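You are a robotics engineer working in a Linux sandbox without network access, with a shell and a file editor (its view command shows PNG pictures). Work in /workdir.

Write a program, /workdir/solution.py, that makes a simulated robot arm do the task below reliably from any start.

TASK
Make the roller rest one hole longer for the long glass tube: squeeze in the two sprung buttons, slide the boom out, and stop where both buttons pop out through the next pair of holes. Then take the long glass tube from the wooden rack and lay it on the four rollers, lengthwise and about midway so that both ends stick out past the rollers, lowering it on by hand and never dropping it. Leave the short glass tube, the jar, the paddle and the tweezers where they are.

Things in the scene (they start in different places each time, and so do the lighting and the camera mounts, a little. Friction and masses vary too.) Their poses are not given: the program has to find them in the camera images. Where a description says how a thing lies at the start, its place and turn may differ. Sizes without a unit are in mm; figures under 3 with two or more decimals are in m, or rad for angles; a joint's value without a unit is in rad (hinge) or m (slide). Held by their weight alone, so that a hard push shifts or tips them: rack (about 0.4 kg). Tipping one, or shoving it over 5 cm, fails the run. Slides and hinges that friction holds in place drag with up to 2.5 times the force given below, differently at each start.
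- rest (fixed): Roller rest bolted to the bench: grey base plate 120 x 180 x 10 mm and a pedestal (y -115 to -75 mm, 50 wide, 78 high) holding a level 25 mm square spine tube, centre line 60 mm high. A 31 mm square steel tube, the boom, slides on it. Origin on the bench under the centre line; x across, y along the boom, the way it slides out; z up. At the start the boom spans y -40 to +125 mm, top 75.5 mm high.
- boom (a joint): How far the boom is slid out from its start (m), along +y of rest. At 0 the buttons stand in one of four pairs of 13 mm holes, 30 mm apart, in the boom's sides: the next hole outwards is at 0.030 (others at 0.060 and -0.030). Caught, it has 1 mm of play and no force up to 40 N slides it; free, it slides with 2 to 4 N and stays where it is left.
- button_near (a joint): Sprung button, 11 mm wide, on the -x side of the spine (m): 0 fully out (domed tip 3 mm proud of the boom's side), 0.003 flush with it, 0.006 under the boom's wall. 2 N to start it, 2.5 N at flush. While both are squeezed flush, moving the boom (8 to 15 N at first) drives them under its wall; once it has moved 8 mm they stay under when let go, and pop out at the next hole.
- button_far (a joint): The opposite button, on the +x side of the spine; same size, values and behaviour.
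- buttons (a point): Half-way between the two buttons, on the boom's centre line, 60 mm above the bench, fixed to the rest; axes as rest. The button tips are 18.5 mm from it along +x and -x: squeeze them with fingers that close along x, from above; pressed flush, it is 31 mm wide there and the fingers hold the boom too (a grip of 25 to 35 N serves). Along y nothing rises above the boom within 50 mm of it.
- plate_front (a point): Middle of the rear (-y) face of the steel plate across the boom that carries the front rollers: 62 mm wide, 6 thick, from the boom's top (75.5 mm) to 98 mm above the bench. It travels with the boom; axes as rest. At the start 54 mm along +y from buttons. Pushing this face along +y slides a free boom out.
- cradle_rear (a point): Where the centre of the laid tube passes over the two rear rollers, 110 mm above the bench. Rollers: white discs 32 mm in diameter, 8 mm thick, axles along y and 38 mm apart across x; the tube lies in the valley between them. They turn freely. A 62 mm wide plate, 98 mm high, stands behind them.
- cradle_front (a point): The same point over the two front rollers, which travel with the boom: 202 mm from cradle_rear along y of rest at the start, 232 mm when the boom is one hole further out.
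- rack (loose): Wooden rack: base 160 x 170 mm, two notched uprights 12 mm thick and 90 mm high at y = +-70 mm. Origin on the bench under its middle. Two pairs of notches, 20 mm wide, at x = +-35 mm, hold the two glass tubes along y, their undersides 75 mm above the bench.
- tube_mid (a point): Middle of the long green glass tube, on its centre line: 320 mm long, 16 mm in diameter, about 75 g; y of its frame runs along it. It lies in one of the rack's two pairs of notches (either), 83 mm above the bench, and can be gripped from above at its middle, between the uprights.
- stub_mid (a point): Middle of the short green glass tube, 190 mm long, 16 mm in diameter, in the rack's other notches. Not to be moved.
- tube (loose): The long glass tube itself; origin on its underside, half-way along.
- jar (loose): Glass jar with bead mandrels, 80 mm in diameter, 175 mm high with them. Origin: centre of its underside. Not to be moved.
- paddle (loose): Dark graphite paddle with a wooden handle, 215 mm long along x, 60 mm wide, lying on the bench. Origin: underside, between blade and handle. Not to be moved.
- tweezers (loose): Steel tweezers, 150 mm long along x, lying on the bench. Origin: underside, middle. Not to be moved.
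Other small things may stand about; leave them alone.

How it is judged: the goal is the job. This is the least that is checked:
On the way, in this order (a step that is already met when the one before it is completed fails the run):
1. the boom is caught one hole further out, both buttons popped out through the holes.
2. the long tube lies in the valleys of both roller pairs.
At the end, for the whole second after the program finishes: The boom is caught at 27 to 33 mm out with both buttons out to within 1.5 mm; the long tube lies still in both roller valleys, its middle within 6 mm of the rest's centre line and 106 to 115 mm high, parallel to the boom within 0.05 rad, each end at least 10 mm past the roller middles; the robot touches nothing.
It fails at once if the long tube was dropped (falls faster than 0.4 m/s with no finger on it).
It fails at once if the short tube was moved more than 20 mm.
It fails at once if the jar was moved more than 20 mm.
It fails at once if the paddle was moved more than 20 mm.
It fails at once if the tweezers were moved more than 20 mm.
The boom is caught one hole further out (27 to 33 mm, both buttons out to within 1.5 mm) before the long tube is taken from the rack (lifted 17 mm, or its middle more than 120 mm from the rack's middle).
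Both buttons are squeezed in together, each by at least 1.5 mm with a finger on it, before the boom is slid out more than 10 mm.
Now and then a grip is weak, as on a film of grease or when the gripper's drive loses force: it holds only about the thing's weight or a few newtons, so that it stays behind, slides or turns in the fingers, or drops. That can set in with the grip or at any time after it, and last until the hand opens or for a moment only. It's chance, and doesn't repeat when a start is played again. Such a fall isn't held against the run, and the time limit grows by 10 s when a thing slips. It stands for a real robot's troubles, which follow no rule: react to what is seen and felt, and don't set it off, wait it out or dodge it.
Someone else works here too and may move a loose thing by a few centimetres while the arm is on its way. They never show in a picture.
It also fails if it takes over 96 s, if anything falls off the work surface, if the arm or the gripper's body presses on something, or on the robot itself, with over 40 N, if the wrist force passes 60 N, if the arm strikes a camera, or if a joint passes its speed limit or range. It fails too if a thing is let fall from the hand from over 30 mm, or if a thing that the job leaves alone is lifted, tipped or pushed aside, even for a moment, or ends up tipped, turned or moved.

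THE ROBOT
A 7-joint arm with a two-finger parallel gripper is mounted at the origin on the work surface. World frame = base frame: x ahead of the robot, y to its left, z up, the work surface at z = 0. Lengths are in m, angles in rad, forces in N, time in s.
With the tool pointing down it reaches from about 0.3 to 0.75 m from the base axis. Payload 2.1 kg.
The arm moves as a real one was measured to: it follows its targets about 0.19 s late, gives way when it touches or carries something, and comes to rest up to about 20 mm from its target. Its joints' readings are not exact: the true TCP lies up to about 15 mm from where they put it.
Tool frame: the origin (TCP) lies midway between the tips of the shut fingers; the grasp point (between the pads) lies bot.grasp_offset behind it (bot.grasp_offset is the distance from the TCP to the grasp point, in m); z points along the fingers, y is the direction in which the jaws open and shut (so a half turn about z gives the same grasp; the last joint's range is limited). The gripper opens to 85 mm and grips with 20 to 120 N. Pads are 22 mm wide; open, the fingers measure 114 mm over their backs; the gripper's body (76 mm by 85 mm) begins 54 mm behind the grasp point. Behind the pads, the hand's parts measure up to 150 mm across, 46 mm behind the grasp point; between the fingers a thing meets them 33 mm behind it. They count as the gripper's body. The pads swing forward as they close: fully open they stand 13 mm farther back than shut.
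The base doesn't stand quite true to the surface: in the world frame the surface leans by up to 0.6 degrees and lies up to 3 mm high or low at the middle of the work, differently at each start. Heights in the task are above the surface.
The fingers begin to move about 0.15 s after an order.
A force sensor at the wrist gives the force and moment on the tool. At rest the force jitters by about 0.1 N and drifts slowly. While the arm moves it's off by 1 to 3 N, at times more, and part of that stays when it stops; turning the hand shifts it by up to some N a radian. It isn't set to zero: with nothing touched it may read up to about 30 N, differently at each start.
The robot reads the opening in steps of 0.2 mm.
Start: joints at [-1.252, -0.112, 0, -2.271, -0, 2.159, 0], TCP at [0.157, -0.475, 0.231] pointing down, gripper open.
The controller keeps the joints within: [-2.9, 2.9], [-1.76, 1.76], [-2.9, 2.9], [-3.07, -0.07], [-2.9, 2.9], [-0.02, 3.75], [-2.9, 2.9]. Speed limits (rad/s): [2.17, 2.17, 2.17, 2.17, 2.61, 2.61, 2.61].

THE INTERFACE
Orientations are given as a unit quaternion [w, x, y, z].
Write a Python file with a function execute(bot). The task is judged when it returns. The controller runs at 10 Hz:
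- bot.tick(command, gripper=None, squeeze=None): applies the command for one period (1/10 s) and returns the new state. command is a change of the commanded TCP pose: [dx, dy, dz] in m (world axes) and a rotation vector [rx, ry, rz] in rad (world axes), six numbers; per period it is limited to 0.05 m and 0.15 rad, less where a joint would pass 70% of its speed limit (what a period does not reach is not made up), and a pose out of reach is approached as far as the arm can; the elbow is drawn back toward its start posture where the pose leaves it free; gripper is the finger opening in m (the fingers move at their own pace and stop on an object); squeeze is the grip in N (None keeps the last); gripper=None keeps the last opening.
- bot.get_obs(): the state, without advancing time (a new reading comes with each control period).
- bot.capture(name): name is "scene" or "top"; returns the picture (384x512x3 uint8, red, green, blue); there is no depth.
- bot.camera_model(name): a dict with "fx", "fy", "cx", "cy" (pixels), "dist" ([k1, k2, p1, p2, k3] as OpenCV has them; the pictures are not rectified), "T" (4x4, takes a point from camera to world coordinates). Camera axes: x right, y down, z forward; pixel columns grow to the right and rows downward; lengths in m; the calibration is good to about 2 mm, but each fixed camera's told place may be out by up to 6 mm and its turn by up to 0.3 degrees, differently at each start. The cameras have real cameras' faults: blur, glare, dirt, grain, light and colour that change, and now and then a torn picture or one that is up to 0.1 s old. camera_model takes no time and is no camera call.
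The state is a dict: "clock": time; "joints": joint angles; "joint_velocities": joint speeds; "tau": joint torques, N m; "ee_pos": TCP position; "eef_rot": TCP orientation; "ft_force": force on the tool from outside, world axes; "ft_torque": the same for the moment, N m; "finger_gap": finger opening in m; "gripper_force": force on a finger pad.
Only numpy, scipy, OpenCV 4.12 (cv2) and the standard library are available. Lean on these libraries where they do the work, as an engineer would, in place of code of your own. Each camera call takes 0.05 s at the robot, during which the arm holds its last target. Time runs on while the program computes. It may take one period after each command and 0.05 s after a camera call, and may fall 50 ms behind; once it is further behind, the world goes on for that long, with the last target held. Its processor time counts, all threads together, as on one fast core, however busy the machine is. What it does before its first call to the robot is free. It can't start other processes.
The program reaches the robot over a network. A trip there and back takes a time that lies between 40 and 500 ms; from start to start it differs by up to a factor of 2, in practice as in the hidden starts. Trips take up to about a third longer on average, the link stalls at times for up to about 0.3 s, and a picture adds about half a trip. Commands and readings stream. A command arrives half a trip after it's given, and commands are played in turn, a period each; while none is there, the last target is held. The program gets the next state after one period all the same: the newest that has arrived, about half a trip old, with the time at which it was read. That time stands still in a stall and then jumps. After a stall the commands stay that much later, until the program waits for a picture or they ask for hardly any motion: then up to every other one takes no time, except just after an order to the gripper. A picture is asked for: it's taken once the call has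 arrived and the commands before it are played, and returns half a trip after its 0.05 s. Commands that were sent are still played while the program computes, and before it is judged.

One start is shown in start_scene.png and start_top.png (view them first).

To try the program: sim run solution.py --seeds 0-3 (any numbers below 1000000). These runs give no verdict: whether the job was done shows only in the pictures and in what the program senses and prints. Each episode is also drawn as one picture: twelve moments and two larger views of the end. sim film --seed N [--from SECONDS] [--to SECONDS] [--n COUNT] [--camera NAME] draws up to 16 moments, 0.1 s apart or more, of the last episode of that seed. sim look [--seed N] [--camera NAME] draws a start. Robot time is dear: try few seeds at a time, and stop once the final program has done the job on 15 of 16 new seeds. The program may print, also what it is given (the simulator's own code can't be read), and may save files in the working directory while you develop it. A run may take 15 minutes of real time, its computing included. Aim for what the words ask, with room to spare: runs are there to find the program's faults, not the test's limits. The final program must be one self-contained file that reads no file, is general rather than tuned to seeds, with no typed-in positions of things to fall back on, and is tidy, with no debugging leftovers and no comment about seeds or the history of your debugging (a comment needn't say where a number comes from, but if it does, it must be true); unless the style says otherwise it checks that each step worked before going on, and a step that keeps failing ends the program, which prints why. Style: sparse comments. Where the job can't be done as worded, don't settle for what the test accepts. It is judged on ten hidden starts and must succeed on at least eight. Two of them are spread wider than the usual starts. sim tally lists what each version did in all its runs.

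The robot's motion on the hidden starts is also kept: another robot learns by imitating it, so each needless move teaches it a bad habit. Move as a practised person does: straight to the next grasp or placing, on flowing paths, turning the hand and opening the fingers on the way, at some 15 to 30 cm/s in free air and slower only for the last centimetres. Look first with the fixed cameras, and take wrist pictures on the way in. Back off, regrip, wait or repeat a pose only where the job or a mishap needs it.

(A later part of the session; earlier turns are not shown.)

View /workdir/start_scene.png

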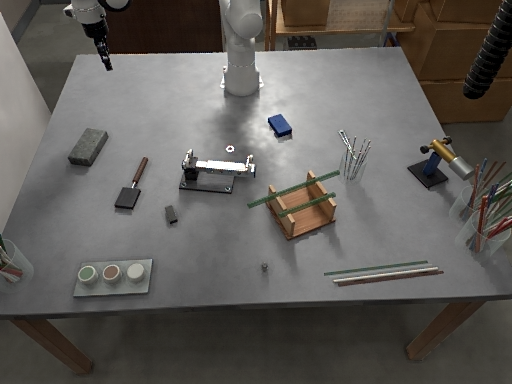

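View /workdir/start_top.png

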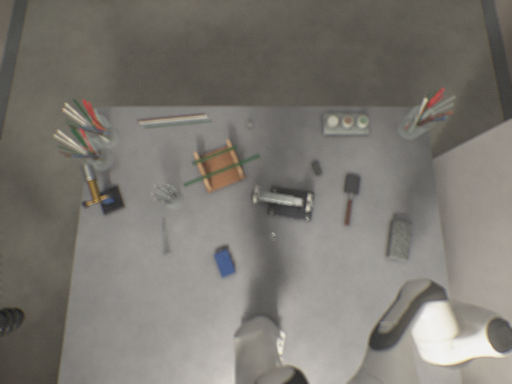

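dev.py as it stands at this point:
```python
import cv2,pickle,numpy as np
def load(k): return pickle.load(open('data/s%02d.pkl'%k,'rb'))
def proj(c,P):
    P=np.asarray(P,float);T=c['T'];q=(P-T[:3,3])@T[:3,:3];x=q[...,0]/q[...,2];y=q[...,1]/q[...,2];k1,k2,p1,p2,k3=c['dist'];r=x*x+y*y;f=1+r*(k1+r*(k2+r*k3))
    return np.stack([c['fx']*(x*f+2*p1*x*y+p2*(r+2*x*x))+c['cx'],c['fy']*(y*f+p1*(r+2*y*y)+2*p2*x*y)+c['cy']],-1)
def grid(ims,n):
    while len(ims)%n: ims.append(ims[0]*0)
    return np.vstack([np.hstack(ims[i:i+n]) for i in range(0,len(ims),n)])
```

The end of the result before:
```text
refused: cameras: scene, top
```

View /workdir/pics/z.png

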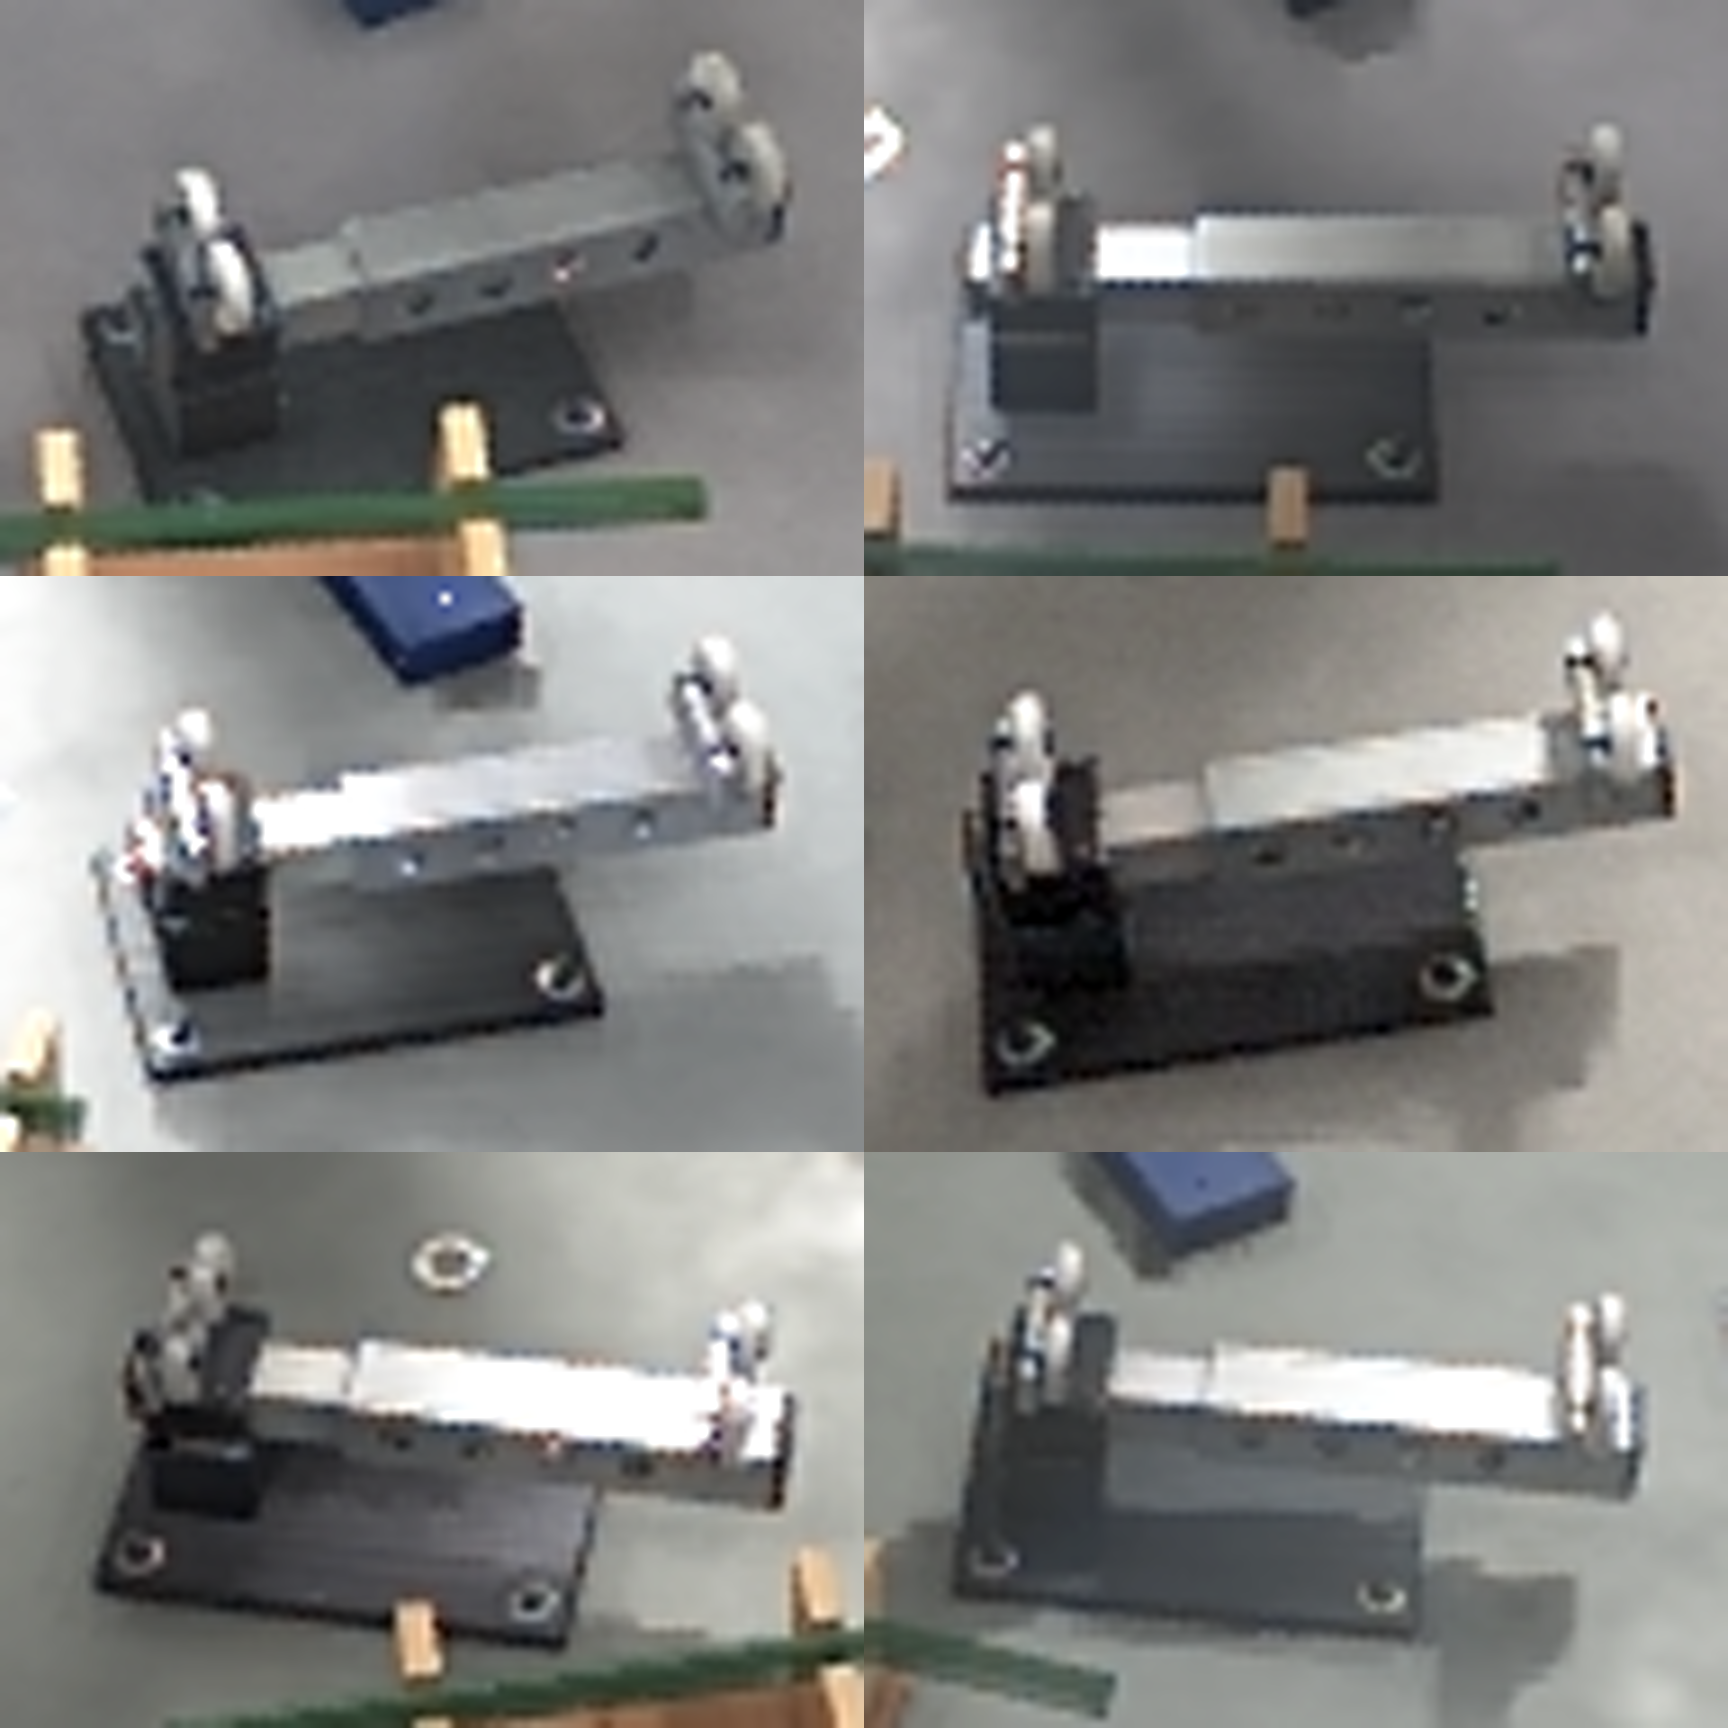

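```bash
cd /workdir; cat > probe2.py <<'E'
import numpy as np, pickle
from scipy.spatial.transform import Rotation as R
def execute(bot):
    d={'cam':{n:bot.camera_model(n) for n in('scene','top')},'shots':[],'log':[]}
    o=bot.get_obs(); S={'p':o['ee_pos'].copy(),'R':R.from_quat(o['eef_rot'],scalar_first=True)}
    def shot(n):
        im=bot.capture(n); d['shots'].append((n,im,bot.get_obs(),len(d['log'])))
    def go(p,yaw,T,g=None,hold=0):
        p0,R0=S['p'].copy(),S['R']; R1=R.from_euler('z',yaw)*R.from_matrix([[0,-1,0],[-1,0,0],[0,0,-1]])
        rv=(R1*R0.inv()).as_rotvec(); n=int(T*10); s0=0
        for i in range(1,n+hold+1):
            t=min(1,i/n); s=t**3*(10-15*t+6*t*t)
            dp=(np.array(p)-p0)*(s-s0); dr=rv*(s-s0); s0=s
            S['p']=S['p']+dp; S['R']=R.from_rotvec(dr)*S['R']
            o=bot.tick(np.r_[dp,dr],gripper=g); d['log'].append((S['p'].copy(),S['R'].as_quat(),g,o))
    shot('scene');shot('top')
    go([.45,0,.16],0,2.6,.06,12);shot('scene');shot('top')
    for dp in([.003,0,0],[.006,0,0],[.006,.003,0],[.006,.006,0],[.006,.006,-.003],[.006,.006,-.006],[0,0,0]):
        go(np.array([.45,0,.16])+dp,0,.1,.06,8)
    go([.62,.1,.16],.5,1.2,.045,10);shot('scene');shot('top')
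    go([.62,-.1,.16],-.5,1.4,.03,10);shot('scene')
    go([.45,-.2,.16],1.57,1.8,.085,10);shot('scene')
    go([.45,-.2,.16],1.57,.1,.03,10);shot('scene')
    pickle.dump(d,open('data/m%06d.pkl'%int(d['cam']['scene']['T'][0,3]*1e6%1e6),'wb'))
E
sim run probe2.py --seeds 7-8; ls data pics; python3 -c "import matplotlib" ; python3 -c "
from dev import *
import glob
from scipy.spatial.transform import Rotation as R
np.set_printoptions(precision=1,suppress=True,linewidth=200)
ims=[]
for j,f in enumerate(sorted(glob.glob('data/m*.pkl'))):
    d=pickle.load(open(f,'rb'))
    for i,(p,q,g,o) in enumerate(d['log']):
        if j==0 or i%3==0: print(i,'%.2f'%o['clock'],p*1e3,(o['ee_pos']-p)*1e3,(R.from_quat(o['eef_rot'],scalar_first=True)*R.from_quat(q).inv()).as_rotvec()*1e3,o['ft_force'],'%.1f'%(o['finger_gap']*1e3))
    for n,im,o,_ in d['shots']:
        if n=='scene':
            u,v=proj(d['cam'][n],o['ee_pos']).astype(int)
            im=cv2.copyMakeBorder(im,100,100,100,100,0)
            ims.append(cv2.resize(im[v+20:v+115,u+65:u+135,::-1],None,fx=5,fy=5,interpolation=cv2.INTER_CUBIC))
cv2.imwrite('pics/z.png',grid(ims,6))
"
```

View /workdir/pics/z.png

```text
seed 7: ran (24.32 s)
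  peaks (forces smoothed over 0.04 s; joint_speed as a share of its limit): {'wrist_N': 1.26, 'joint_speed': 0.67}
seed 8: ran (23.89 s)
  peaks (forces smoothed over 0.04 s; joint_speed as a share of its limit): {'wrist_N': 3.7, 'joint_speed': 0.68}
seed 7 drawn, picture: /workdir/pics/film_20_7.png
seed 8 drawn, picture: /workdir/pics/film_20_8.png
2 run
data:
m352190.pkl
m399595.pkl
s00.pkl
s01.pkl
s02.pkl
s03.pkl
s04.pkl
s05.pkl
s06.pkl
s07.pkl
s08.pkl
s09.pkl
s10.pkl
s11.pkl
s12.pkl
s13.pkl
s14.pkl
s15.pkl

pics:
all_scene.png
all_top.png
film_20_7.png
film_20_8.png
look_1.png
scene0.png
scene1.png
top0.png
top1.png
z.png
0 0.82 [ 156.7 -474.1  227.8] [-0.1 -0.3  0. ] [-0.  -0.   0.2] [ 2.8 -9.9  1.1] 85.5
1 0.93 [ 157.7 -472.4  227.6] [-1.2 -1.9  0.3] [-0.  -0.   1.3] [ 2.9 -9.8  1.1] 85.5
2 1.02 [ 160.3 -468.3  227. ] [-3.8 -6.1  0.9] [ 0.1 -0.   4.1] [ 2.8 -9.7  1.1] 85.5
3 1.13 [ 164.9 -460.8  225.9] [ -8.4 -13.5   1.9] [0.2 0.  9.1] [ 2.9 -9.8  1.2] 84.9
4 1.24 [ 171.9 -449.6  224.3] [-15.3 -24.8   3.6] [ 0.3  0.  16.6] [ 2.8 -9.7  1.2] 70.9
5 1.27 [ 181.3 -434.4  222.1] [-24.7 -40.    5.7] [ 0.5  0.1 26.9] [ 2.8 -9.9  1. ] 66.3
6 1.41 [ 193.2 -415.1  219.4] [-36.2 -58.9   8.3] [ 1.1  0.3 40.9] [  2.6 -10.1   1.1] 59.9
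7 1.53 [ 207.4 -392.1  216.1] [-47.6 -79.    9.6] [ 5.5  2.3 61. ] [  2.3 -11.1   1.8] 59.9
8 1.59 [ 223.8 -365.6  212.3] [ -61.3 -102.2   11.7] [ 9.6  4.  77.9] [  2.3 -11.    1.5] 59.9
9 1.68 [ 242.  -336.2  208.1] [ -74.2 -124.7   13.3] [15.7  7.2 94.7] [  1.7 -11.4   1.3] 59.9
10 1.84 [ 261.6 -304.5  203.6] [ -77.5 -134.4   13.4] [ 24.   13.1 101.7] [  2.  -11.6   1.1] 59.9
11 1.93 [ 282.2 -271.2  198.8] [ -86.2 -151.8   16.1] [ 26.3  13.7 113.6] [  2.8 -10.4   0.3] 59.9
12 2.02 [ 303.3 -237.2  193.9] [ -90.6 -162.5   18.2] [ 28.2  13.9 121.8] [  3.5 -11.    1. ] 59.9
13 2.14 [ 324.4 -203.1  189.1] [ -89.6 -163.9   19.4] [ 29.5  14.3 124.8] [  2.9 -11.3   0.4] 59.9
14 2.21 [ 344.9 -169.8  184.3] [ -96.8 -176.4   21.8] [ 30.1  14.6 134.6] [  2.4 -10.3   0.5] 59.9
15 2.33 [ 364.5 -138.1  179.8] [ -92.1 -168.8   21.9] [ 29.4  15.9 132.4] [ 2.9 -9.9  0.9] 59.9
16 2.44 [ 382.7 -108.7  175.6] [ -86.  -156.6   21.2] [ 26.5  17.6 126.8] [ 3.5 -9.4  1.8] 59.9
17 2.51 [399.1 -82.3 171.8] [ -88.8 -159.    22.2] [ 23.9  18.5 129.7] [  3.9 -10.3   0.8] 59.9
18 2.62 [413.4 -59.2 168.5] [ -82.  -143.5   20.9] [ 17.7  19.9 120.6] [  3.7 -10.6   1.3] 59.9
19 2.73 [425.3 -40.  165.7] [ -74.1 -126.1   19.2] [  9.8  20.5 109.3] [  4.9 -11.    0.7] 59.9
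20 2.83 [434.7 -24.8 163.5] [ -66.4 -107.7   17.9] [-1.6 19.1 96. ] [  3.3 -10.    1. ] 59.9
21 2.94 [441.6 -13.5 161.9] [-59.5 -88.8  15.1] [-14.9  17.1  82.1] [  3.  -10.4   1. ] 59.9
22 3.02 [446.2  -6.1 160.9] [-54.1 -75.2  13. ] [-20.4  14.8  71.3] [  3.1 -10.2   0.7] 59.9
23 3.12 [448.8  -1.9 160.3] [-44.5 -56.3  10.6] [-18.5  10.4  56. ] [  3.6 -10.4   0.6] 59.9
24 3.24 [449.8  -0.3 160. ] [-32.7 -36.2   8.1] [-13.9   7.9  40.5] [  3.6 -10.4   0.9] 59.9
25 3.33 [450.   0. 160.] [-25.2 -24.9   6.3] [-11.6   8.1  31.7] [  3.4 -10.1   1.1] 59.9
26 3.44 [450.   0. 160.] [-16.8 -13.1   3.8] [-7.6  9.8 22.7] [  3.3 -10.    1.7] 59.9
27 3.49 [450.   0. 160.] [-14.   -9.1   2.7] [-6.  10.9 20.2] [  3.5 -10.2   1.1] 59.9
28 3.59 [450.   0. 160.] [-10.   -3.4   0.8] [-3.1 13.1 17.2] [ 3.4 -9.9  0.6] 59.9
29 3.74 [450.   0. 160.] [-7.4 -0.2 -0.5] [ 0.7 15.6 15.3] [  3.1 -10.3   0.8] 59.9
30 3.81 [450.   0. 160.] [-7.  -0.2 -0.7] [ 1.8 16.2 14.7] [  3.2 -10.8   1. ] 59.9
31 3.92 [450.   0. 160.] [-6.8 -0.8 -0.7] [ 2.5 16.5 14.1] [  3.1 -11.    1. ] 59.9
32 4.03 [450.   0. 160.] [-6.8 -1.2 -0.4] [ 2.5 16.4 13.8] [  3.4 -10.8   1.1] 59.9
33 4.13 [450.   0. 160.] [-6.7 -1.1 -0.2] [ 2.4 16.2 13.8] [  3.  -10.6   1. ] 59.9
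34 4.22 [450.   0. 160.] [-6.7 -1.  -0.1] [ 2.3 16.1 13.9] [  3.2 -10.7   0.9] 59.9
35 4.34 [450.   0. 160.] [-6.8 -0.8  0. ] [ 2.3 16.3 14. ] [  3.1 -10.8   0.9] 59.9
36 4.42 [450.   0. 160.] [-6.8 -0.8  0. ] [ 2.3 16.3 14. ] [  3.1 -10.7   0.9] 59.9
37 4.52 [450.   0. 160.] [-6.8 -0.8  0. ] [ 2.4 16.4 14. ] [  3.2 -10.7   1.1] 59.9
38 5.58 [453.   0. 160.] [-9.7 -0.6 -0.3] [ 3.4 17.  14.1] [  3.  -10.6   1.2] 59.9
39 5.64 [453.   0. 160.] [-9.7 -0.6 -0.3] [ 3.4 16.9 14.1] [  3.2 -10.7   1. ] 59.9
40 5.77 [453.   0. 160.] [-9.7 -0.6 -0.3] [ 3.3 17.  14.1] [  3.3 -10.8   1.2] 59.9
41 5.84 [453.   0. 160.] [-9.6 -0.8 -0.2] [ 2.7 16.7 14.2] [  3.  -10.7   1.2] 59.9
42 5.97 [453.   0. 160.] [-8.2 -1.   0.1] [ 1.7 15.8 14. ] [  3.1 -10.8   1. ] 59.9
43 6.08 [453.   0. 160.] [-7.5 -0.9  0. ] [ 2.1 15.9 14. ] [  3.3 -10.7   0.9] 59.9
44 6.17 [453.   0. 160.] [-7.2 -0.9 -0.2] [ 2.6 16.4 14. ] [  3.1 -10.4   0.8] 59.9
45 6.27 [453.   0. 160.] [-7.1 -0.9 -0.3] [ 2.9 16.7 14. ] [  3.2 -10.7   1.3] 59.9
46 6.37 [453.   0. 160.] [-7.1 -0.8 -0.4] [ 3.  16.9 14.1] [  3.3 -10.4   1. ] 59.9
47 6.46 [456.   0. 160.] [-10.1  -0.8  -0.4] [ 3.  17.  14.1] [  3.  -10.6   1. ] 59.9
48 6.53 [456.   0. 160.] [-10.1  -0.8  -0.4] [ 3.  16.9 14.1] [  3.  -10.6   1. ] 59.9
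49 6.60 [456.   0. 160.] [-10.1  -0.8  -0.3] [ 3.  16.9 14.1] [  3.2 -10.7   1.2] 59.9
50 6.75 [456.   0. 160.] [-10.   -0.8  -0.3] [ 2.9 16.8 14.2] [  2.9 -10.8   1. ] 59.9
51 6.83 [456.   0. 160.] [-9.2 -0.8 -0. ] [ 2.3 16.2 14.2] [  3.2 -10.7   0.8] 59.9
52 6.97 [456.   0. 160.] [-7.7 -0.8  0.1] [ 2.6 15.7 14.1] [  3.1 -10.7   1.5] 59.9
53 7.06 [456.   0. 160.] [-7.2 -0.7 -0.1] [ 2.9 16.1 14.1] [  3.1 -10.7   1.2] 59.9
54 7.14 [456.   0. 160.] [-7.1 -0.8 -0.4] [ 3.2 16.6 14.1] [  3.4 -10.7   1.1] 59.9
55 7.27 [456.   0. 160.] [-7.  -0.8 -0.5] [ 3.4 17.  14.2] [  3.1 -10.6   1.3] 59.9
56 7.38 [456.   3. 160.] [-7.  -3.7 -0.5] [ 3.4 17.  14.2] [  3.1 -10.5   1.1] 59.9
57 7.46 [456.   3. 160.] [-7.  -3.7 -0.4] [ 3.4 16.9 14.2] [  3.2 -10.4   1. ] 59.9
58 7.56 [456.   3. 160.] [-7.  -3.7 -0.4] [ 3.4 16.8 14.2] [  3.3 -10.6   0.9] 59.9
59 7.65 [456.   3. 160.] [-7.  -3.6 -0.3] [ 3.4 16.7 14.2] [  3.3 -10.7   0.9] 59.9
60 7.75 [456.   3. 160.] [-7.  -2.7 -0.4] [ 3.5 16.8 13.7] [  3.4 -10.6   0.9] 59.9
61 7.86 [456.   3. 160.] [-7.  -1.1 -0.4] [ 3.3 16.9 14. ] [  3.5 -10.4   1.2] 59.9
62 7.97 [456.   3. 160.] [-7.  -0.3 -0.4] [ 3.1 16.9 14.4] [  3.1 -10.6   1.2] 59.9
63 8.07 [456.   3. 160.] [-7.  -0.3 -0.3] [ 3.2 16.9 14.4] [  3.3 -10.6   0.9] 59.9
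64 8.17 [456.   3. 160.] [-7.  -0.5 -0.3] [ 3.2 16.9 14.4] [  3.1 -10.6   0.8] 59.9
65 8.28 [456.   6. 160.] [-7.  -3.8 -0.4] [ 3.3 16.9 14.2] [  3.1 -10.8   0.7] 59.9
66 8.37 [456.   6. 160.] [-7.  -3.8 -0.4] [ 3.3 17.  14.1] [  3.3 -10.7   0.8] 59.9
67 8.45 [456.   6. 160.] [-7.  -3.8 -0.4] [ 3.3 17.  14.2] [  3.3 -10.7   1. ] 59.9
68 8.57 [456.   6. 160.] [-7.1 -3.7 -0.4] [ 3.3 17.1 14.2] [  3.2 -10.9   1.1] 59.9
69 8.65 [456.   6. 160.] [-7.1 -3.2 -0.4] [ 3.4 17.1 13.8] [  3.3 -10.9   0.9] 59.9
70 8.78 [456.   6. 160.] [-7.1 -1.4 -0.4] [ 3.3 17.2 14. ] [  3.3 -10.7   1. ] 59.9
71 8.88 [456.   6. 160.] [-7.1 -0.4 -0.4] [ 3.1 17.2 14.4] [  3.4 -10.6   1. ] 59.9
72 8.96 [456.   6. 160.] [-7.1 -0.3 -0.4] [ 3.1 17.1 14.5] [  3.5 -10.5   0.8] 59.9
73 9.05 [456.   6. 160.] [-7.1 -0.4 -0.4] [ 3.2 17.1 14.4] [  3.5 -10.5   0.8] 59.9
74 9.13 [456.   6. 157.] [-7.1 -0.7  2.6] [ 3.2 17.1 14.3] [  3.3 -10.6   0.9] 59.9
75 9.24 [456.   6. 157.] [-7.1 -0.9  2.6] [ 3.3 17.2 14.2] [  3.3 -10.7   1. ] 59.9
76 9.36 [456.   6. 157.] [-7.1 -0.9  2.6] [ 3.3 17.3 14.2] [  3.2 -10.7   0.8] 59.9
77 9.46 [456.   6. 157.] [-7.1 -0.8  2.6] [ 3.3 17.3 14.2] [  3.3 -10.7   0.8] 59.9
78 9.50 [456.   6. 157.] [-7.  -0.8  2.5] [ 3.3 17.2 14.2] [  3.  -10.8   0.9] 59.9
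79 9.62 [456.   6. 157.] [-6.6 -0.7  1.6] [ 3.2 16.5 14.2] [  3.1 -10.5   1.1] 59.9
80 9.77 [456.   6. 157.] [-6.4 -0.7  0.2] [ 3.4 17.5 14.2] [  3.2 -10.6   1. ] 59.9
81 9.88 [456.   6. 157.] [-6.5 -0.8 -0.4] [ 3.5 18.1 14.2] [  3.3 -10.8   1.1] 59.9
82 9.97 [456.   6. 157.] [-6.5 -0.8 -0.5] [ 3.5 18.3 14.2] [  3.2 -10.7   1. ] 59.9
83 10.06 [456.   6. 154.] [-6.5 -0.8  2.5] [ 3.5 18.2 14.2] [  3.3 -10.4   1.1] 59.9
84 10.14 [456.   6. 154.] [-6.5 -0.7  2.5] [ 3.5 18.2 14.2] [  3.1 -10.6   1. ] 59.9
85 10.27 [456.   6. 154.] [-6.5 -0.7  2.6] [ 3.5 18.1 14.2] [  3.4 -10.6   1. ] 59.9
86 10.38 [456.   6. 154.] [-6.5 -0.7  2.6] [ 3.5 18.1 14.2] [  3.1 -10.6   1.1] 59.9
87 10.46 [456.   6. 154.] [-6.2 -0.7  2.4] [ 3.4 17.3 14.2] [  3.3 -10.7   1.2] 59.9
88 10.55 [456.   6. 154.] [-5.9 -0.7  1.6] [ 3.4 17.1 14.1] [  3.3 -10.8   1.3] 59.9
89 10.66 [456.   6. 154.] [-5.8 -0.7  0.5] [ 3.5 17.8 14.2] [  3.3 -10.6   1.1] 59.9
90 10.76 [456.   6. 154.] [-5.8 -0.7 -0. ] [ 3.6 18.4 14.2] [  3.2 -10.8   1. ] 59.9
91 10.81 [456.   6. 154.] [-5.8 -0.7 -0.1] [ 3.6 18.5 14.2] [  3.2 -10.7   1. ] 59.9
92 10.97 [450.   0. 160.] [ 0.2  5.3 -6.1] [ 3.6 18.5 14.2] [  3.2 -10.6   1.1] 59.9
93 11.07 [450.   0. 160.] [ 0.2  5.3 -6.1] [ 3.6 18.5 14.2] [  3.2 -10.6   1.1] 59.9
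94 11.14 [450.   0. 160.] [ 0.2  5.3 -6.1] [ 3.6 18.5 14.2] [  3.6 -10.6   0.8] 59.9
95 11.24 [450.   0. 160.] [ 0.2  5.3 -6.1] [ 3.6 18.5 14.2] [  3.4 -10.7   1.1] 59.9
96 11.37 [450.   0. 160.] [ 0.2  3.9 -6.1] [ 3.3 18.4 12.3] [  3.2 -10.2   0.7] 59.9
97 11.37 [450.   0. 160.] [ 0.2  3.9 -6.1] [ 3.3 18.4 12.3] [  3.2 -10.2   0.7] 59.9
98 11.37 [450.   0. 160.] [ 0.2  3.9 -6.1] [ 3.3 18.4 12.3] [  3.2 -10.2   0.7] 59.9
99 11.67 [450.   0. 160.] [ 0.4 -0.8 -5.5] [ 2.8 17.2  4. ] [  3.4 -10.8   0.9] 59.9
100 11.76 [450.   0. 160.] [ 0.5 -0.5 -5.5] [ 2.8 17.1  4.5] [  3.4 -10.8   1.1] 59.9
101 11.87 [450.9   0.5 160. ] [-0.4 -0.7 -5.5] [ 2.8 17.1  2.7] [  3.2 -10.6   0.9] 59.9
102 11.93 [456.    3.5 160. ] [-5.6 -3.6 -5.5] [  2.7  17.2 -12.3] [  3.6 -10.6   0.9] 59.9
103 12.06 [467.6  10.4 160. ] [-17.1 -10.4  -5.5] [  2.4  17.2 -46.1] [  3.4 -10.6   0.8] 59.9
104 12.16 [485.7  21.  160. ] [-35.2 -21.1  -5.5] [  1.9  17.3 -99.2] [  3.6 -10.7   1. ] 59.9
105 12.28 [508.9  34.7 160. ] [-58.5 -34.9  -5.5] [   1.4   17.3 -167.5] [  3.6 -10.8   0.8] 59.9
106 12.36 [535.  50. 160.] [-84.5 -50.2  -5.5] [   0.7   17.4 -244. ] [  3.5 -10.9   0.7] 59.9
107 12.47 [561.1  65.3 160. ] [-110.6  -65.2   -5.5] [  -0.3   17.4 -319.6] [  3.1 -11.    0.6] 50.5
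108 12.57 [584.3  79.  160. ] [-132.9  -77.4   -4.7] [  -1.8   15.3 -382.7] [  2.7 -11.2   0.4] 44.9
109 12.66 [602.4  89.6 160. ] [-146.5  -84.3   -2. ] [  -2.8    8.  -422.5] [  2.1 -10.7   0.3] 44.9
110 12.72 [614.   96.5 160. ] [-151.4  -86.5    0.6] [  -2.     0.5 -435.1] [  1.9 -11.1   1.2] 44.9
111 12.81 [619.1  99.5 160. ] [-143.7  -81.6    3.9] [   0.1  -10.2 -410.3] [  1.9 -10.9   1.6] 44.9
112 12.97 [620. 100. 160.] [-109.4  -61.     8. ] [   3.   -26.5 -308.6] [ 2.4 -9.6  1.7] 44.9
113 13.07 [620. 100. 160.] [-84.3 -45.5   8.3] [   3.   -27.8 -234.5] [  2.7 -10.6   1.6] 44.9
114 13.18 [620. 100. 160.] [-57.3 -29.1   6.8] [   3.2  -25.8 -158.7] [ 3.4 -9.5  1. ] 44.9
115 13.28 [620. 100. 160.] [-35.6 -16.4   4.1] [   3.6  -22.7 -100.5] [ 4.  -9.1  0.9] 44.9
116 13.33 [620. 100. 160.] [-25.1 -10.6   2.1] [  3.9 -20.8 -73.7] [ 4.2 -9.9  1. ] 44.9
117 13.43 [620. 100. 160.] [-11.8  -3.8  -1.3] [  4.5 -17.8 -42.2] [ 3.9 -9.6  0.7] 44.9
118 13.57 [620. 100. 160.] [-2.7 -0.1 -4.5] [  5.4 -14.9 -23.5] [ 3.4 -9.4  0.7] 44.9
119 13.68 [620. 100. 160.] [-0.4  0.4 -5.1] [  5.7 -13.7 -18.7] [ 2.9 -9.8  0.7] 44.9
120 13.78 [620. 100. 160.] [ 0.1  0.4 -4.4] [  5.7 -13.7 -16.9] [ 2.6 -9.4  1. ] 44.9
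121 13.84 [620. 100. 160.] [ 0.3  0.5 -4. ] [  5.7 -13.8 -16.3] [ 2.4 -9.6  1. ] 44.9
122 13.96 [620. 100. 160.] [ 0.5  0.6 -3.7] [  5.4 -14.1 -15.6] [ 2.6 -9.5  1.2] 44.9
123 15.14 [620.   99.3 160. ] [ 0.6  0.3 -3.9] [ -0.6 -14.7 -10.2] [ 2.5 -9.4  0.6] 44.9
124 15.22 [620.   95.3 160. ] [ 0.6  4.4 -4. ] [ -0.7 -14.7   9.9] [ 2.7 -9.6  0.8] 44.9
125 15.34 [620.   86.1 160. ] [ 0.6 13.6 -4. ] [ -1.1 -14.7  56.1] [ 2.6 -9.6  0.9] 44.9
126 15.44 [620.   71.1 160. ] [ 0.6 28.5 -3.9] [ -1.8 -14.7 131.1] [ 2.7 -9.4  0.8] 43.7
127 15.55 [620.   50.7 160. ] [ 0.8 47.8 -4. ] [ -3.5 -14.6 231.4] [ 2.6 -9.2  1.2] 30.3
128 15.65 [620.   26.4 160. ] [ 1.3 68.5 -4.1] [ -6.6 -14.2 347.5] [ 2.3 -8.9  1.1] 30.1
129 15.74 [620.   0. 160.] [ 2.4 87.3 -4.2] [-11.4 -13.2 455.5] [ 3.1 -8.7  0.5] 30.1
130 15.84 [620.  -26.4 160. ] [  4.  101.1  -4.3] [-16.6 -11.5 535.1] [ 3.  -8.5  1.4] 30.1
131 15.93 [620.  -50.7 160. ] [  5.4 110.8  -4.5] [-19.9  -9.6 585. ] [ 2.2 -8.7  1. ] 30.1
132 16.05 [620.  -71.1 160. ] [  7.  106.3  -4.5] [-22.8  -7.4 564.6] [ 2.2 -9.3  1.9] 30.1
133 16.12 [620.  -86.1 160. ] [  7.6 102.   -4.4] [-24.1  -6.  549. ] [ 3.6 -9.2  1.3] 30.1
134 16.24 [620.  -95.3 160. ] [ 7.3 78.3 -4.1] [-24.9  -5.  446.1] [  3.5 -11.5   0.4] 30.1
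135 16.34 [620.  -99.3 160. ] [ 5.8 54.9 -3.8] [-24.9  -4.7 342. ] [  2.6 -12.2  -0.2] 30.1
136 16.43 [ 620. -100.  160.] [ 3.7 33.8 -3.5] [-24.5  -4.7 245.2] [  3.2 -12.6   1.3] 30.1
137 16.55 [ 620. -100.  160.] [ 1.  13.5 -3.2] [-23.3  -5.  145. ] [  4.1 -12.2   0.9] 30.1
138 16.64 [ 620. -100.  160.] [-0.6  3.3 -3. ] [-22.4  -5.2  88.7] [  3.3 -12.1   1.2] 30.1
139 16.74 [ 620. -100.  160.] [-1.5 -2.7 -2.8] [-21.6  -5.3  51.5] [  3.3 -12.5   0.9] 30.1
140 16.83 [ 620. -100.  160.] [-1.7 -4.5 -2.7] [-21.5  -5.5  35. ] [  3.4 -12.    1. ] 30.1
141 16.88 [ 620. -100.  160.] [-1.7 -4.7 -2.6] [-21.5  -5.6  31. ] [  3.3 -12.3   1. ] 30.1
142 17.04 [ 620. -100.  160.] [-1.6 -4.  -2.6] [-21.1  -5.7  24.6] [  3.2 -12.    0.9] 30.1
143 17.15 [ 620. -100.  160.] [-1.4 -3.1 -2.6] [-20.   -5.8  23.5] [  3.1 -12.3   1. ] 30.1
144 17.25 [ 620. -100.  160.] [-1.3 -2.6 -2.7] [-18.6  -6.   22.9] [  3.2 -11.8   1. ] 30.1
145 17.33 [ 620. -100.  160.] [-1.3 -2.4 -2.8] [-17.4  -6.2  22.4] [  3.1 -11.9   0.9] 30.1
146 17.43 [ 620. -100.  160.] [-1.2 -2.3 -2.8] [-16.   -6.4  21.9] [  3.1 -12.1   1.1] 30.1
147 18.04 [ 619.7 -100.2  160. ] [-0.6 -1.2 -3. ] [-9.4 -7.4 16.4] [  3.  -12.2   1.1] 30.1
148 18.16 [ 618.  -101.2  160. ] [ 1.1 -0.1 -3. ] [-9.3 -7.5 -4.3] [  3.  -11.9   1. ] 30.1
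149 18.23 [ 614.  -103.5  160. ] [ 5.2  2.3 -3. ] [ -9.1  -7.8 -53.8] [  3.  -11.8   1. ] 30.1
150 18.33 [ 607.  -107.6  160. ] [12.1  6.4 -3. ] [  -8.7   -8.2 -138.5] [  3.  -11.9   1. ] 30.1
151 18.46 [ 597.1 -113.5  160. ] [22.1 12.6 -3.1] [  -7.1   -8.6 -259.5] [  2.9 -12.1   0.9] 43.3
152 18.55 [ 584.3 -121.   160. ] [34.8 20.2 -3.2] [  -5.5   -9.  -411.1] [  3.  -11.9   1.1] 56.9
153 18.66 [ 569.3 -129.8  160. ] [49.5 27.6 -3.4] [  -5.1   -9.  -556.6] [  3.7 -11.2   0.8] 72.3
154 18.75 [ 552.6 -139.7  160. ] [64.4 33.8 -4.4] [  -5.    -6.9 -694.4] [  4.1 -11.5   1.4] 84.0
155 18.86 [ 535. -150.  160.] [75.3 37.5 -6.8] [  -5.9    1.2 -798.7] [  4.5 -11.    2.1] 85.1
156 18.96 [ 517.4 -160.3  160. ] [82.  39.7 -8.3] [  -7.2   11.6 -883.5] [  4.1 -10.7   0.9] 85.1
157 19.02 [ 500.7 -170.2  160. ] [90.8 44.2 -8.6] [   -8.5    17.  -1004.9] [  4.6 -10.   -0.1] 85.1
158 19.16 [ 485.7 -179.   160. ] [84.4 38.  -7.7] [  -6.1   21.6 -981.5] [  4.8 -10.9   1.1] 85.1
159 19.25 [ 472.9 -186.5  160. ] [81.9 35.7 -6.7] [   -4.3    22.1 -1012.6] [  2.9 -10.9   1.3] 85.1
160 19.36 [ 463.  -192.4  160. ] [74.2 31.5 -5.6] [  -2.3   21.8 -988.9] [ 3.1 -9.4  0.8] 85.1
161 19.43 [ 456.  -196.5  160. ] [68.8 29.1 -5.2] [  -0.5   21.7 -965.2] [ 2.6 -9.9  0.7] 85.1
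162 19.56 [ 452.  -198.8  160. ] [52.3 20.9 -4.9] [   3.4   21.4 -829.3] [ 2.  -8.7  1.4] 85.1
163 19.65 [ 450.3 -199.8  160. ] [40.2 14.9 -4.7] [   6.2   20.8 -717.3] [ 1.6 -9.2  0.9] 85.1
164 19.76 [ 450. -200.  160.] [27.1  8.7 -4.1] [   8.8   19.5 -586.8] [ 1.4 -9.5  1.3] 85.1
165 19.84 [ 450. -200.  160.] [19.   5.2 -3.8] [  10.5   18.4 -497.9] [ 1.1 -7.9  0.8] 85.1
166 19.95 [ 450. -200.  160.] [11.2  2.2 -3.4] [  12.1   17.1 -412.3] [ 0.5 -8.7  1.6] 85.1
167 20.06 [ 450. -200.  160.] [ 6.6  1.1 -3.1] [  13.   16. -362.] [ 0.7 -8.5  1. ] 85.1
168 20.14 [ 450. -200.  160.] [ 4.9  1.1 -3. ] [  12.9   15.5 -342.8] [ 0.5 -8.   1.4] 85.1
169 20.25 [ 450. -200.  160.] [ 4.2  1.3 -2.9] [  12.3   15.3 -332.3] [ 1.  -8.2  1.1] 85.1
170 20.34 [ 450. -200.  160.] [ 4.   1.3 -3. ] [  12.    15.3 -329.2] [ 1.  -8.4  1.1] 85.1
171 20.45 [ 450. -200.  160.] [ 4.   1.2 -3.1] [  11.9   15.3 -327.8] [ 0.9 -8.6  1. ] 85.1
172 20.53 [ 450. -200.  160.] [ 4.   1.2 -3.1] [  11.8   15.3 -327.4] [ 1.1 -8.5  1.1] 85.1
173 20.65 [ 450. -200.  160.] [ 4.   1.2 -3.1] [  11.8   15.2 -327.2] [ 1.  -8.3  1.1] 85.1
174 20.73 [ 450. -200.  160.] [ 4.   1.2 -3.1] [  11.9   15.2 -327.1] [ 1.1 -8.7  1. ] 85.1
175 21.32 [ 450. -200.  160.] [ 3.8  0.8 -3.1] [  11.8   15.2 -327.3] [ 1.  -8.5  1.1] 85.1
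176 21.41 [ 450. -200.  160.] [ 3.8  0.9 -3.1] [  11.8   15.2 -327.2] [ 0.9 -8.6  1.2] 85.1
177 21.51 [ 450. -200.  160.] [ 3.8  0.9 -3.1] [  11.8   15.2 -327.2] [ 0.9 -8.5  1.2] 85.1
178 21.62 [ 450. -200.  160.] [ 3.9  0.9 -3.1] [  11.8   15.2 -327.2] [ 1.  -8.7  0.9] 83.6
179 21.73 [ 450. -200.  160.] [ 3.9  0.9 -3.1] [  11.8   15.2 -327.2] [ 1.  -8.6  1.3] 69.4
180 21.81 [ 450. -200.  160.] [ 3.9  0.9 -3.1] [  11.8   15.2 -327.2] [ 0.9 -8.5  1.3] 57.3
181 21.91 [ 450. -200.  160.] [ 3.9  0.9 -3.1] [  11.8   15.2 -327.2] [ 1.  -8.3  1. ] 42.2
182 22.02 [ 450. -200.  160.] [ 3.9  0.9 -3.1] [  11.8   15.2 -327.2] [ 0.9 -8.3  1.2] 30.1
183 22.02 [ 450. -200.  160.] [ 3.9  0.9 -3.1] [  11.8   15.2 -327.2] [ 0.9 -8.3  1.2] 30.1
184 22.18 [ 450. -200.  160.] [ 3.8  0.9 -3.1] [  11.8   15.2 -327.2] [ 1.  -8.4  1.1] 30.1
185 22.32 [ 450. -200.  160.] [ 3.9  0.9 -3.1] [  11.8   15.2 -327.1] [ 1.  -8.3  1.1] 30.1
0 0.83 [ 156.7 -474.1  227.8] [-0.1 -0.2  0. ] [0.  0.  0.2] [-0.2  0.6  8.7] 85.5
3 1.12 [ 164.9 -460.8  225.9] [ -8.4 -13.5   1.9] [0.2 0.1 9.1] [-0.1  0.6  8.8] 85.5
6 1.43 [ 193.2 -415.2  219.4] [-34.9 -57.6   7.4] [ 2.9  1.2 44.1] [-0.8  0.4  9. ] 59.9
9 1.73 [ 242.  -336.2  208.1] [ -64.2 -111.1   10.1] [22.  12.  85.6] [-0.9 -0.2  8.5] 59.9
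12 2.02 [ 303.3 -237.2  193.9] [ -79.9 -146.6   16.5] [ 28.5  14.2 112.1] [-0.9  0.2  8.4] 59.9
15 2.20 [ 364.5 -138.1  179.8] [-106.3 -191.7   24.5] [ 30.4  14.9 145.9] [-0.4  0.2  9. ] 59.9
18 2.62 [413.4 -59.2 168.5] [ -83.9 -140.9   20.7] [ 10.2  26.  133. ] [0.9 3.9 8.2] 59.9
21 2.92 [441.6 -13.5 161.9] [ -81.5 -132.7   20.2] [ 1.7 16.3 98.3] [-1.   0.7  8.7] 59.9
24 3.22 [449.8  -0.3 160. ] [-46.  -58.1  10.9] [-18.5  10.6  58.8] [-1.1  2.7  9. ] 59.9
27 3.52 [450.  -0. 160.] [-17.9 -14.7   4.2] [-8.2  9.4 23.7] [-1.3  2.6  8.6] 59.9
30 3.83 [450.  -0. 160.] [-7.4 -0.2 -0.5] [ 0.6 15.5 15.3] [-1.   2.2  9.2] 59.9
33 4.08 [450.  -0. 160.] [-6.8 -1.  -0.6] [ 2.6 16.5 13.9] [-1.7  1.8  9.2] 59.9
36 4.42 [450.  -0. 160.] [-6.8 -0.8  0. ] [ 2.3 16.2 14. ] [-1.6  1.9  9. ] 59.9
39 5.67 [453.   0. 160.] [-9.7 -0.6 -0.3] [ 3.4 17.  14.1] [-1.4  1.8  9.1] 59.9
42 5.97 [453.   0. 160.] [-8.5 -1.   0. ] [ 1.6 15.9 14.1] [-1.1  2.   9.1] 59.9
45 6.28 [453.   0. 160.] [-7.1 -0.8 -0.4] [ 3.  16.7 14. ] [-1.6  1.8  9. ] 59.9
48 6.59 [456.   0. 160.] [-10.1  -0.7  -0.4] [ 3.1 17.  14.1] [-1.3  1.7  8.9] 59.9
51 6.88 [456.   0. 160.] [-8.6 -0.8  0. ] [ 2.3 15.9 14.2] [-1.4  2.   9.1] 59.9
54 7.17 [456.   0. 160.] [-7.1 -0.8 -0.5] [ 3.3 16.7 14.1] [-1.4  2.   9. ] 59.9
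57 7.49 [456.   3. 160.] [-7.  -3.7 -0.5] [ 3.4 16.9 14.2] [-1.5  2.   9.2] 59.9
60 7.79 [456.   3. 160.] [-7.  -1.9 -0.4] [ 3.5 16.9 13.8] [-1.3  2.1  9.2] 59.9
63 8.09 [456.   3. 160.] [-7.  -0.3 -0.4] [ 3.3 16.9 14.5] [-1.2  1.7  9.1] 59.9
66 8.38 [456.   6. 160.] [-7.  -3.8 -0.4] [ 3.4 17.  14.2] [-1.3  1.8  9.1] 59.9
69 8.69 [456.   6. 160.] [-7.1 -2.  -0.5] [ 3.5 17.2 13.8] [-1.2  1.8  9.1] 59.9
72 8.98 [456.   6. 160.] [-7.1 -0.4 -0.4] [ 3.2 17.1 14.5] [-1.3  2.2  9.2] 59.9
75 9.28 [456.   6. 157.] [-7.1 -0.9  2.6] [ 3.4 17.2 14.2] [-1.3  2.1  9.1] 59.9
78 9.55 [456.   6. 157.] [-6.7 -0.7  2. ] [ 3.2 16.5 14.2] [-1.5  2.3  9.1] 59.9
81 9.87 [456.   6. 157.] [-6.5 -0.7 -0.5] [ 3.6 18.2 14.2] [-1.4  2.   9.2] 59.9
84 10.16 [456.   6. 154.] [-6.5 -0.7  2.5] [ 3.6 18.2 14.2] [-1.4  2.1  9.1] 59.9
87 10.47 [456.   6. 154.] [-5.9 -0.7  1.9] [ 3.5 17.  14.2] [-1.4  2.1  9.1] 59.9
90 10.79 [456.   6. 154.] [-5.8 -0.7 -0.2] [ 3.7 18.6 14.2] [-1.2  1.9  9.3] 59.9
93 11.02 [450.   0. 160.] [ 0.2  5.3 -6.2] [ 3.7 18.5 14.2] [-1.2  2.2  9.3] 59.9
96 11.37 [450.   0. 160.] [ 0.2  2.8 -6. ] [ 3.1 18.3 10.4] [-1.2  1.8  8.9] 59.9
99 11.68 [450.   0. 160.] [ 0.5 -0.5 -5.5] [ 2.9 17.1  4.4] [-1.3  1.8  9. ] 59.9
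102 11.98 [456.    3.5 160. ] [-5.6 -3.6 -5.5] [  2.8  17.1 -12.1] [-1.3  2.   9.1] 59.9
105 12.29 [508.9  34.7 160. ] [-58.5 -34.8  -5.5] [   1.4   17.3 -167.1] [-1.2  1.8  8.9] 59.5
108 12.57 [584.3  79.  160. ] [-126.3  -72.1   -1.1] [  -2.4    5.4 -362.4] [-2.6  1.3  8.6] 44.9
111 12.84 [619.1  99.5 160. ] [-112.6  -63.     7.7] [   2.9  -25.7 -318.1] [-0.9  0.6  9.8] 44.9
114 13.17 [620. 100. 160.] [-35.6 -16.4   4.1] [   3.7  -22.7 -100.4] [1.6 1.3 8.6] 44.9
117 13.45 [620. 100. 160.] [-3.  -0.2 -4.4] [  5.4 -15.  -24.1] [1.3 0.5 8.8] 44.9
120 13.78 [620. 100. 160.] [ 0.4  0.6 -3.8] [  5.7 -13.9 -15.9] [0.7 0.4 9.1] 44.9
123 14.90 [620.   99.3 160. ] [ 0.6  0.4 -4. ] [ -0.5 -14.7 -10.1] [0.9 0.5 8.8] 44.9
126 15.22 [620.   71.1 160. ] [ 0.6 28.5 -4. ] [ -1.7 -14.6 131.2] [0.7 0.7 8.7] 44.5
129 15.55 [620.   0. 160.] [ 2.4 87.3 -4.2] [-11.3 -13.2 455.5] [0.7 2.  9.4] 30.1
132 15.82 [620.  -71.1 160. ] [  6.7 112.3  -4.5] [-22.3  -7.6 594.1] [-0.6  1.1  9.1] 30.1
135 16.17 [620.  -99.3 160. ] [ 5.3 49.4 -3.7] [-24.5  -4.7 318.1] [-1.1  2.7  8.2] 30.1
138 16.46 [ 620. -100.  160.] [-0.7  2.3 -3. ] [-22.3  -5.2  81.7] [-2.8  4.3  8.5] 30.1
141 16.73 [ 620. -100.  160.] [-1.7 -4.8 -2.6] [-21.3  -5.6  27.5] [-2.3  4.9  9. ] 30.1
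144 17.06 [ 620. -100.  160.] [-1.3 -2.4 -2.8] [-18.3  -6.1  22.9] [-2.7  4.9  9.2] 30.1
147 17.78 [ 619.7 -100.2  160. ] [-0.6 -1.1 -3.1] [-9.3 -7.4 16.4] [-2.7  4.8  8.9] 30.1
150 18.08 [ 607.  -107.6  160. ] [12.1  6.6 -3.1] [  -8.2   -8.2 -138.4] [-2.5  4.6  9. ] 34.8
153 18.39 [ 569.3 -129.8  160. ] [49.4 26.7 -3.4] [  -4.8   -8.8 -547.7] [-2.4  4.7  9.3] 78.9
156 18.69 [ 517.4 -160.3  160. ] [80.1 38.7 -8.5] [  -7.1   13.4 -861.3] [-0.8  2.9  8.7] 85.1
159 18.99 [ 472.9 -186.5  160. ] [76.9 32.5 -6.6] [  -3.2   22.1 -963.2] [-0.1  0.6  9.4] 85.1
162 19.29 [ 452.  -198.8  160. ] [45.7 16.8 -4.7] [   5.4   21.3 -768.3] [ 2.6 -0.3  8.9] 85.1
165 19.52 [ 450. -200.  160.] [18.6  4.8 -3.7] [  11.1   18.4 -493.1] [ 4.5 -0.2  8.9] 85.1
168 19.88 [ 450. -200.  160.] [ 4.3  1.2 -2.9] [  12.6   15.3 -335.9] [4.9 0.  8.7] 85.1
171 20.17 [ 450. -200.  160.] [ 3.9  1.2 -3.1] [  11.9   15.3 -327.6] [5.1 0.  8.5] 85.1
174 20.48 [ 450. -200.  160.] [ 3.9  1.1 -3. ] [  11.9   15.3 -327.2] [ 5.  -0.1  8.7] 85.1
177 21.29 [ 450. -200.  160.] [ 3.8  0.9 -3. ] [  11.8   15.3 -327.2] [5.2 0.  8.8] 85.1
180 21.59 [ 450. -200.  160.] [ 3.8  0.9 -3. ] [  11.8   15.2 -327.2] [ 5.1 -0.   8.6] 49.9
183 21.88 [ 450. -200.  160.] [ 3.8  0.9 -3. ] [  11.8   15.2 -327.1] [5.  0.  8.7] 30.1
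Traceback (most recent call last):
  File "<string>", line 1, in <module>
    import matplotlib
ModuleNotFoundError: No module named 'matplotlib'
```

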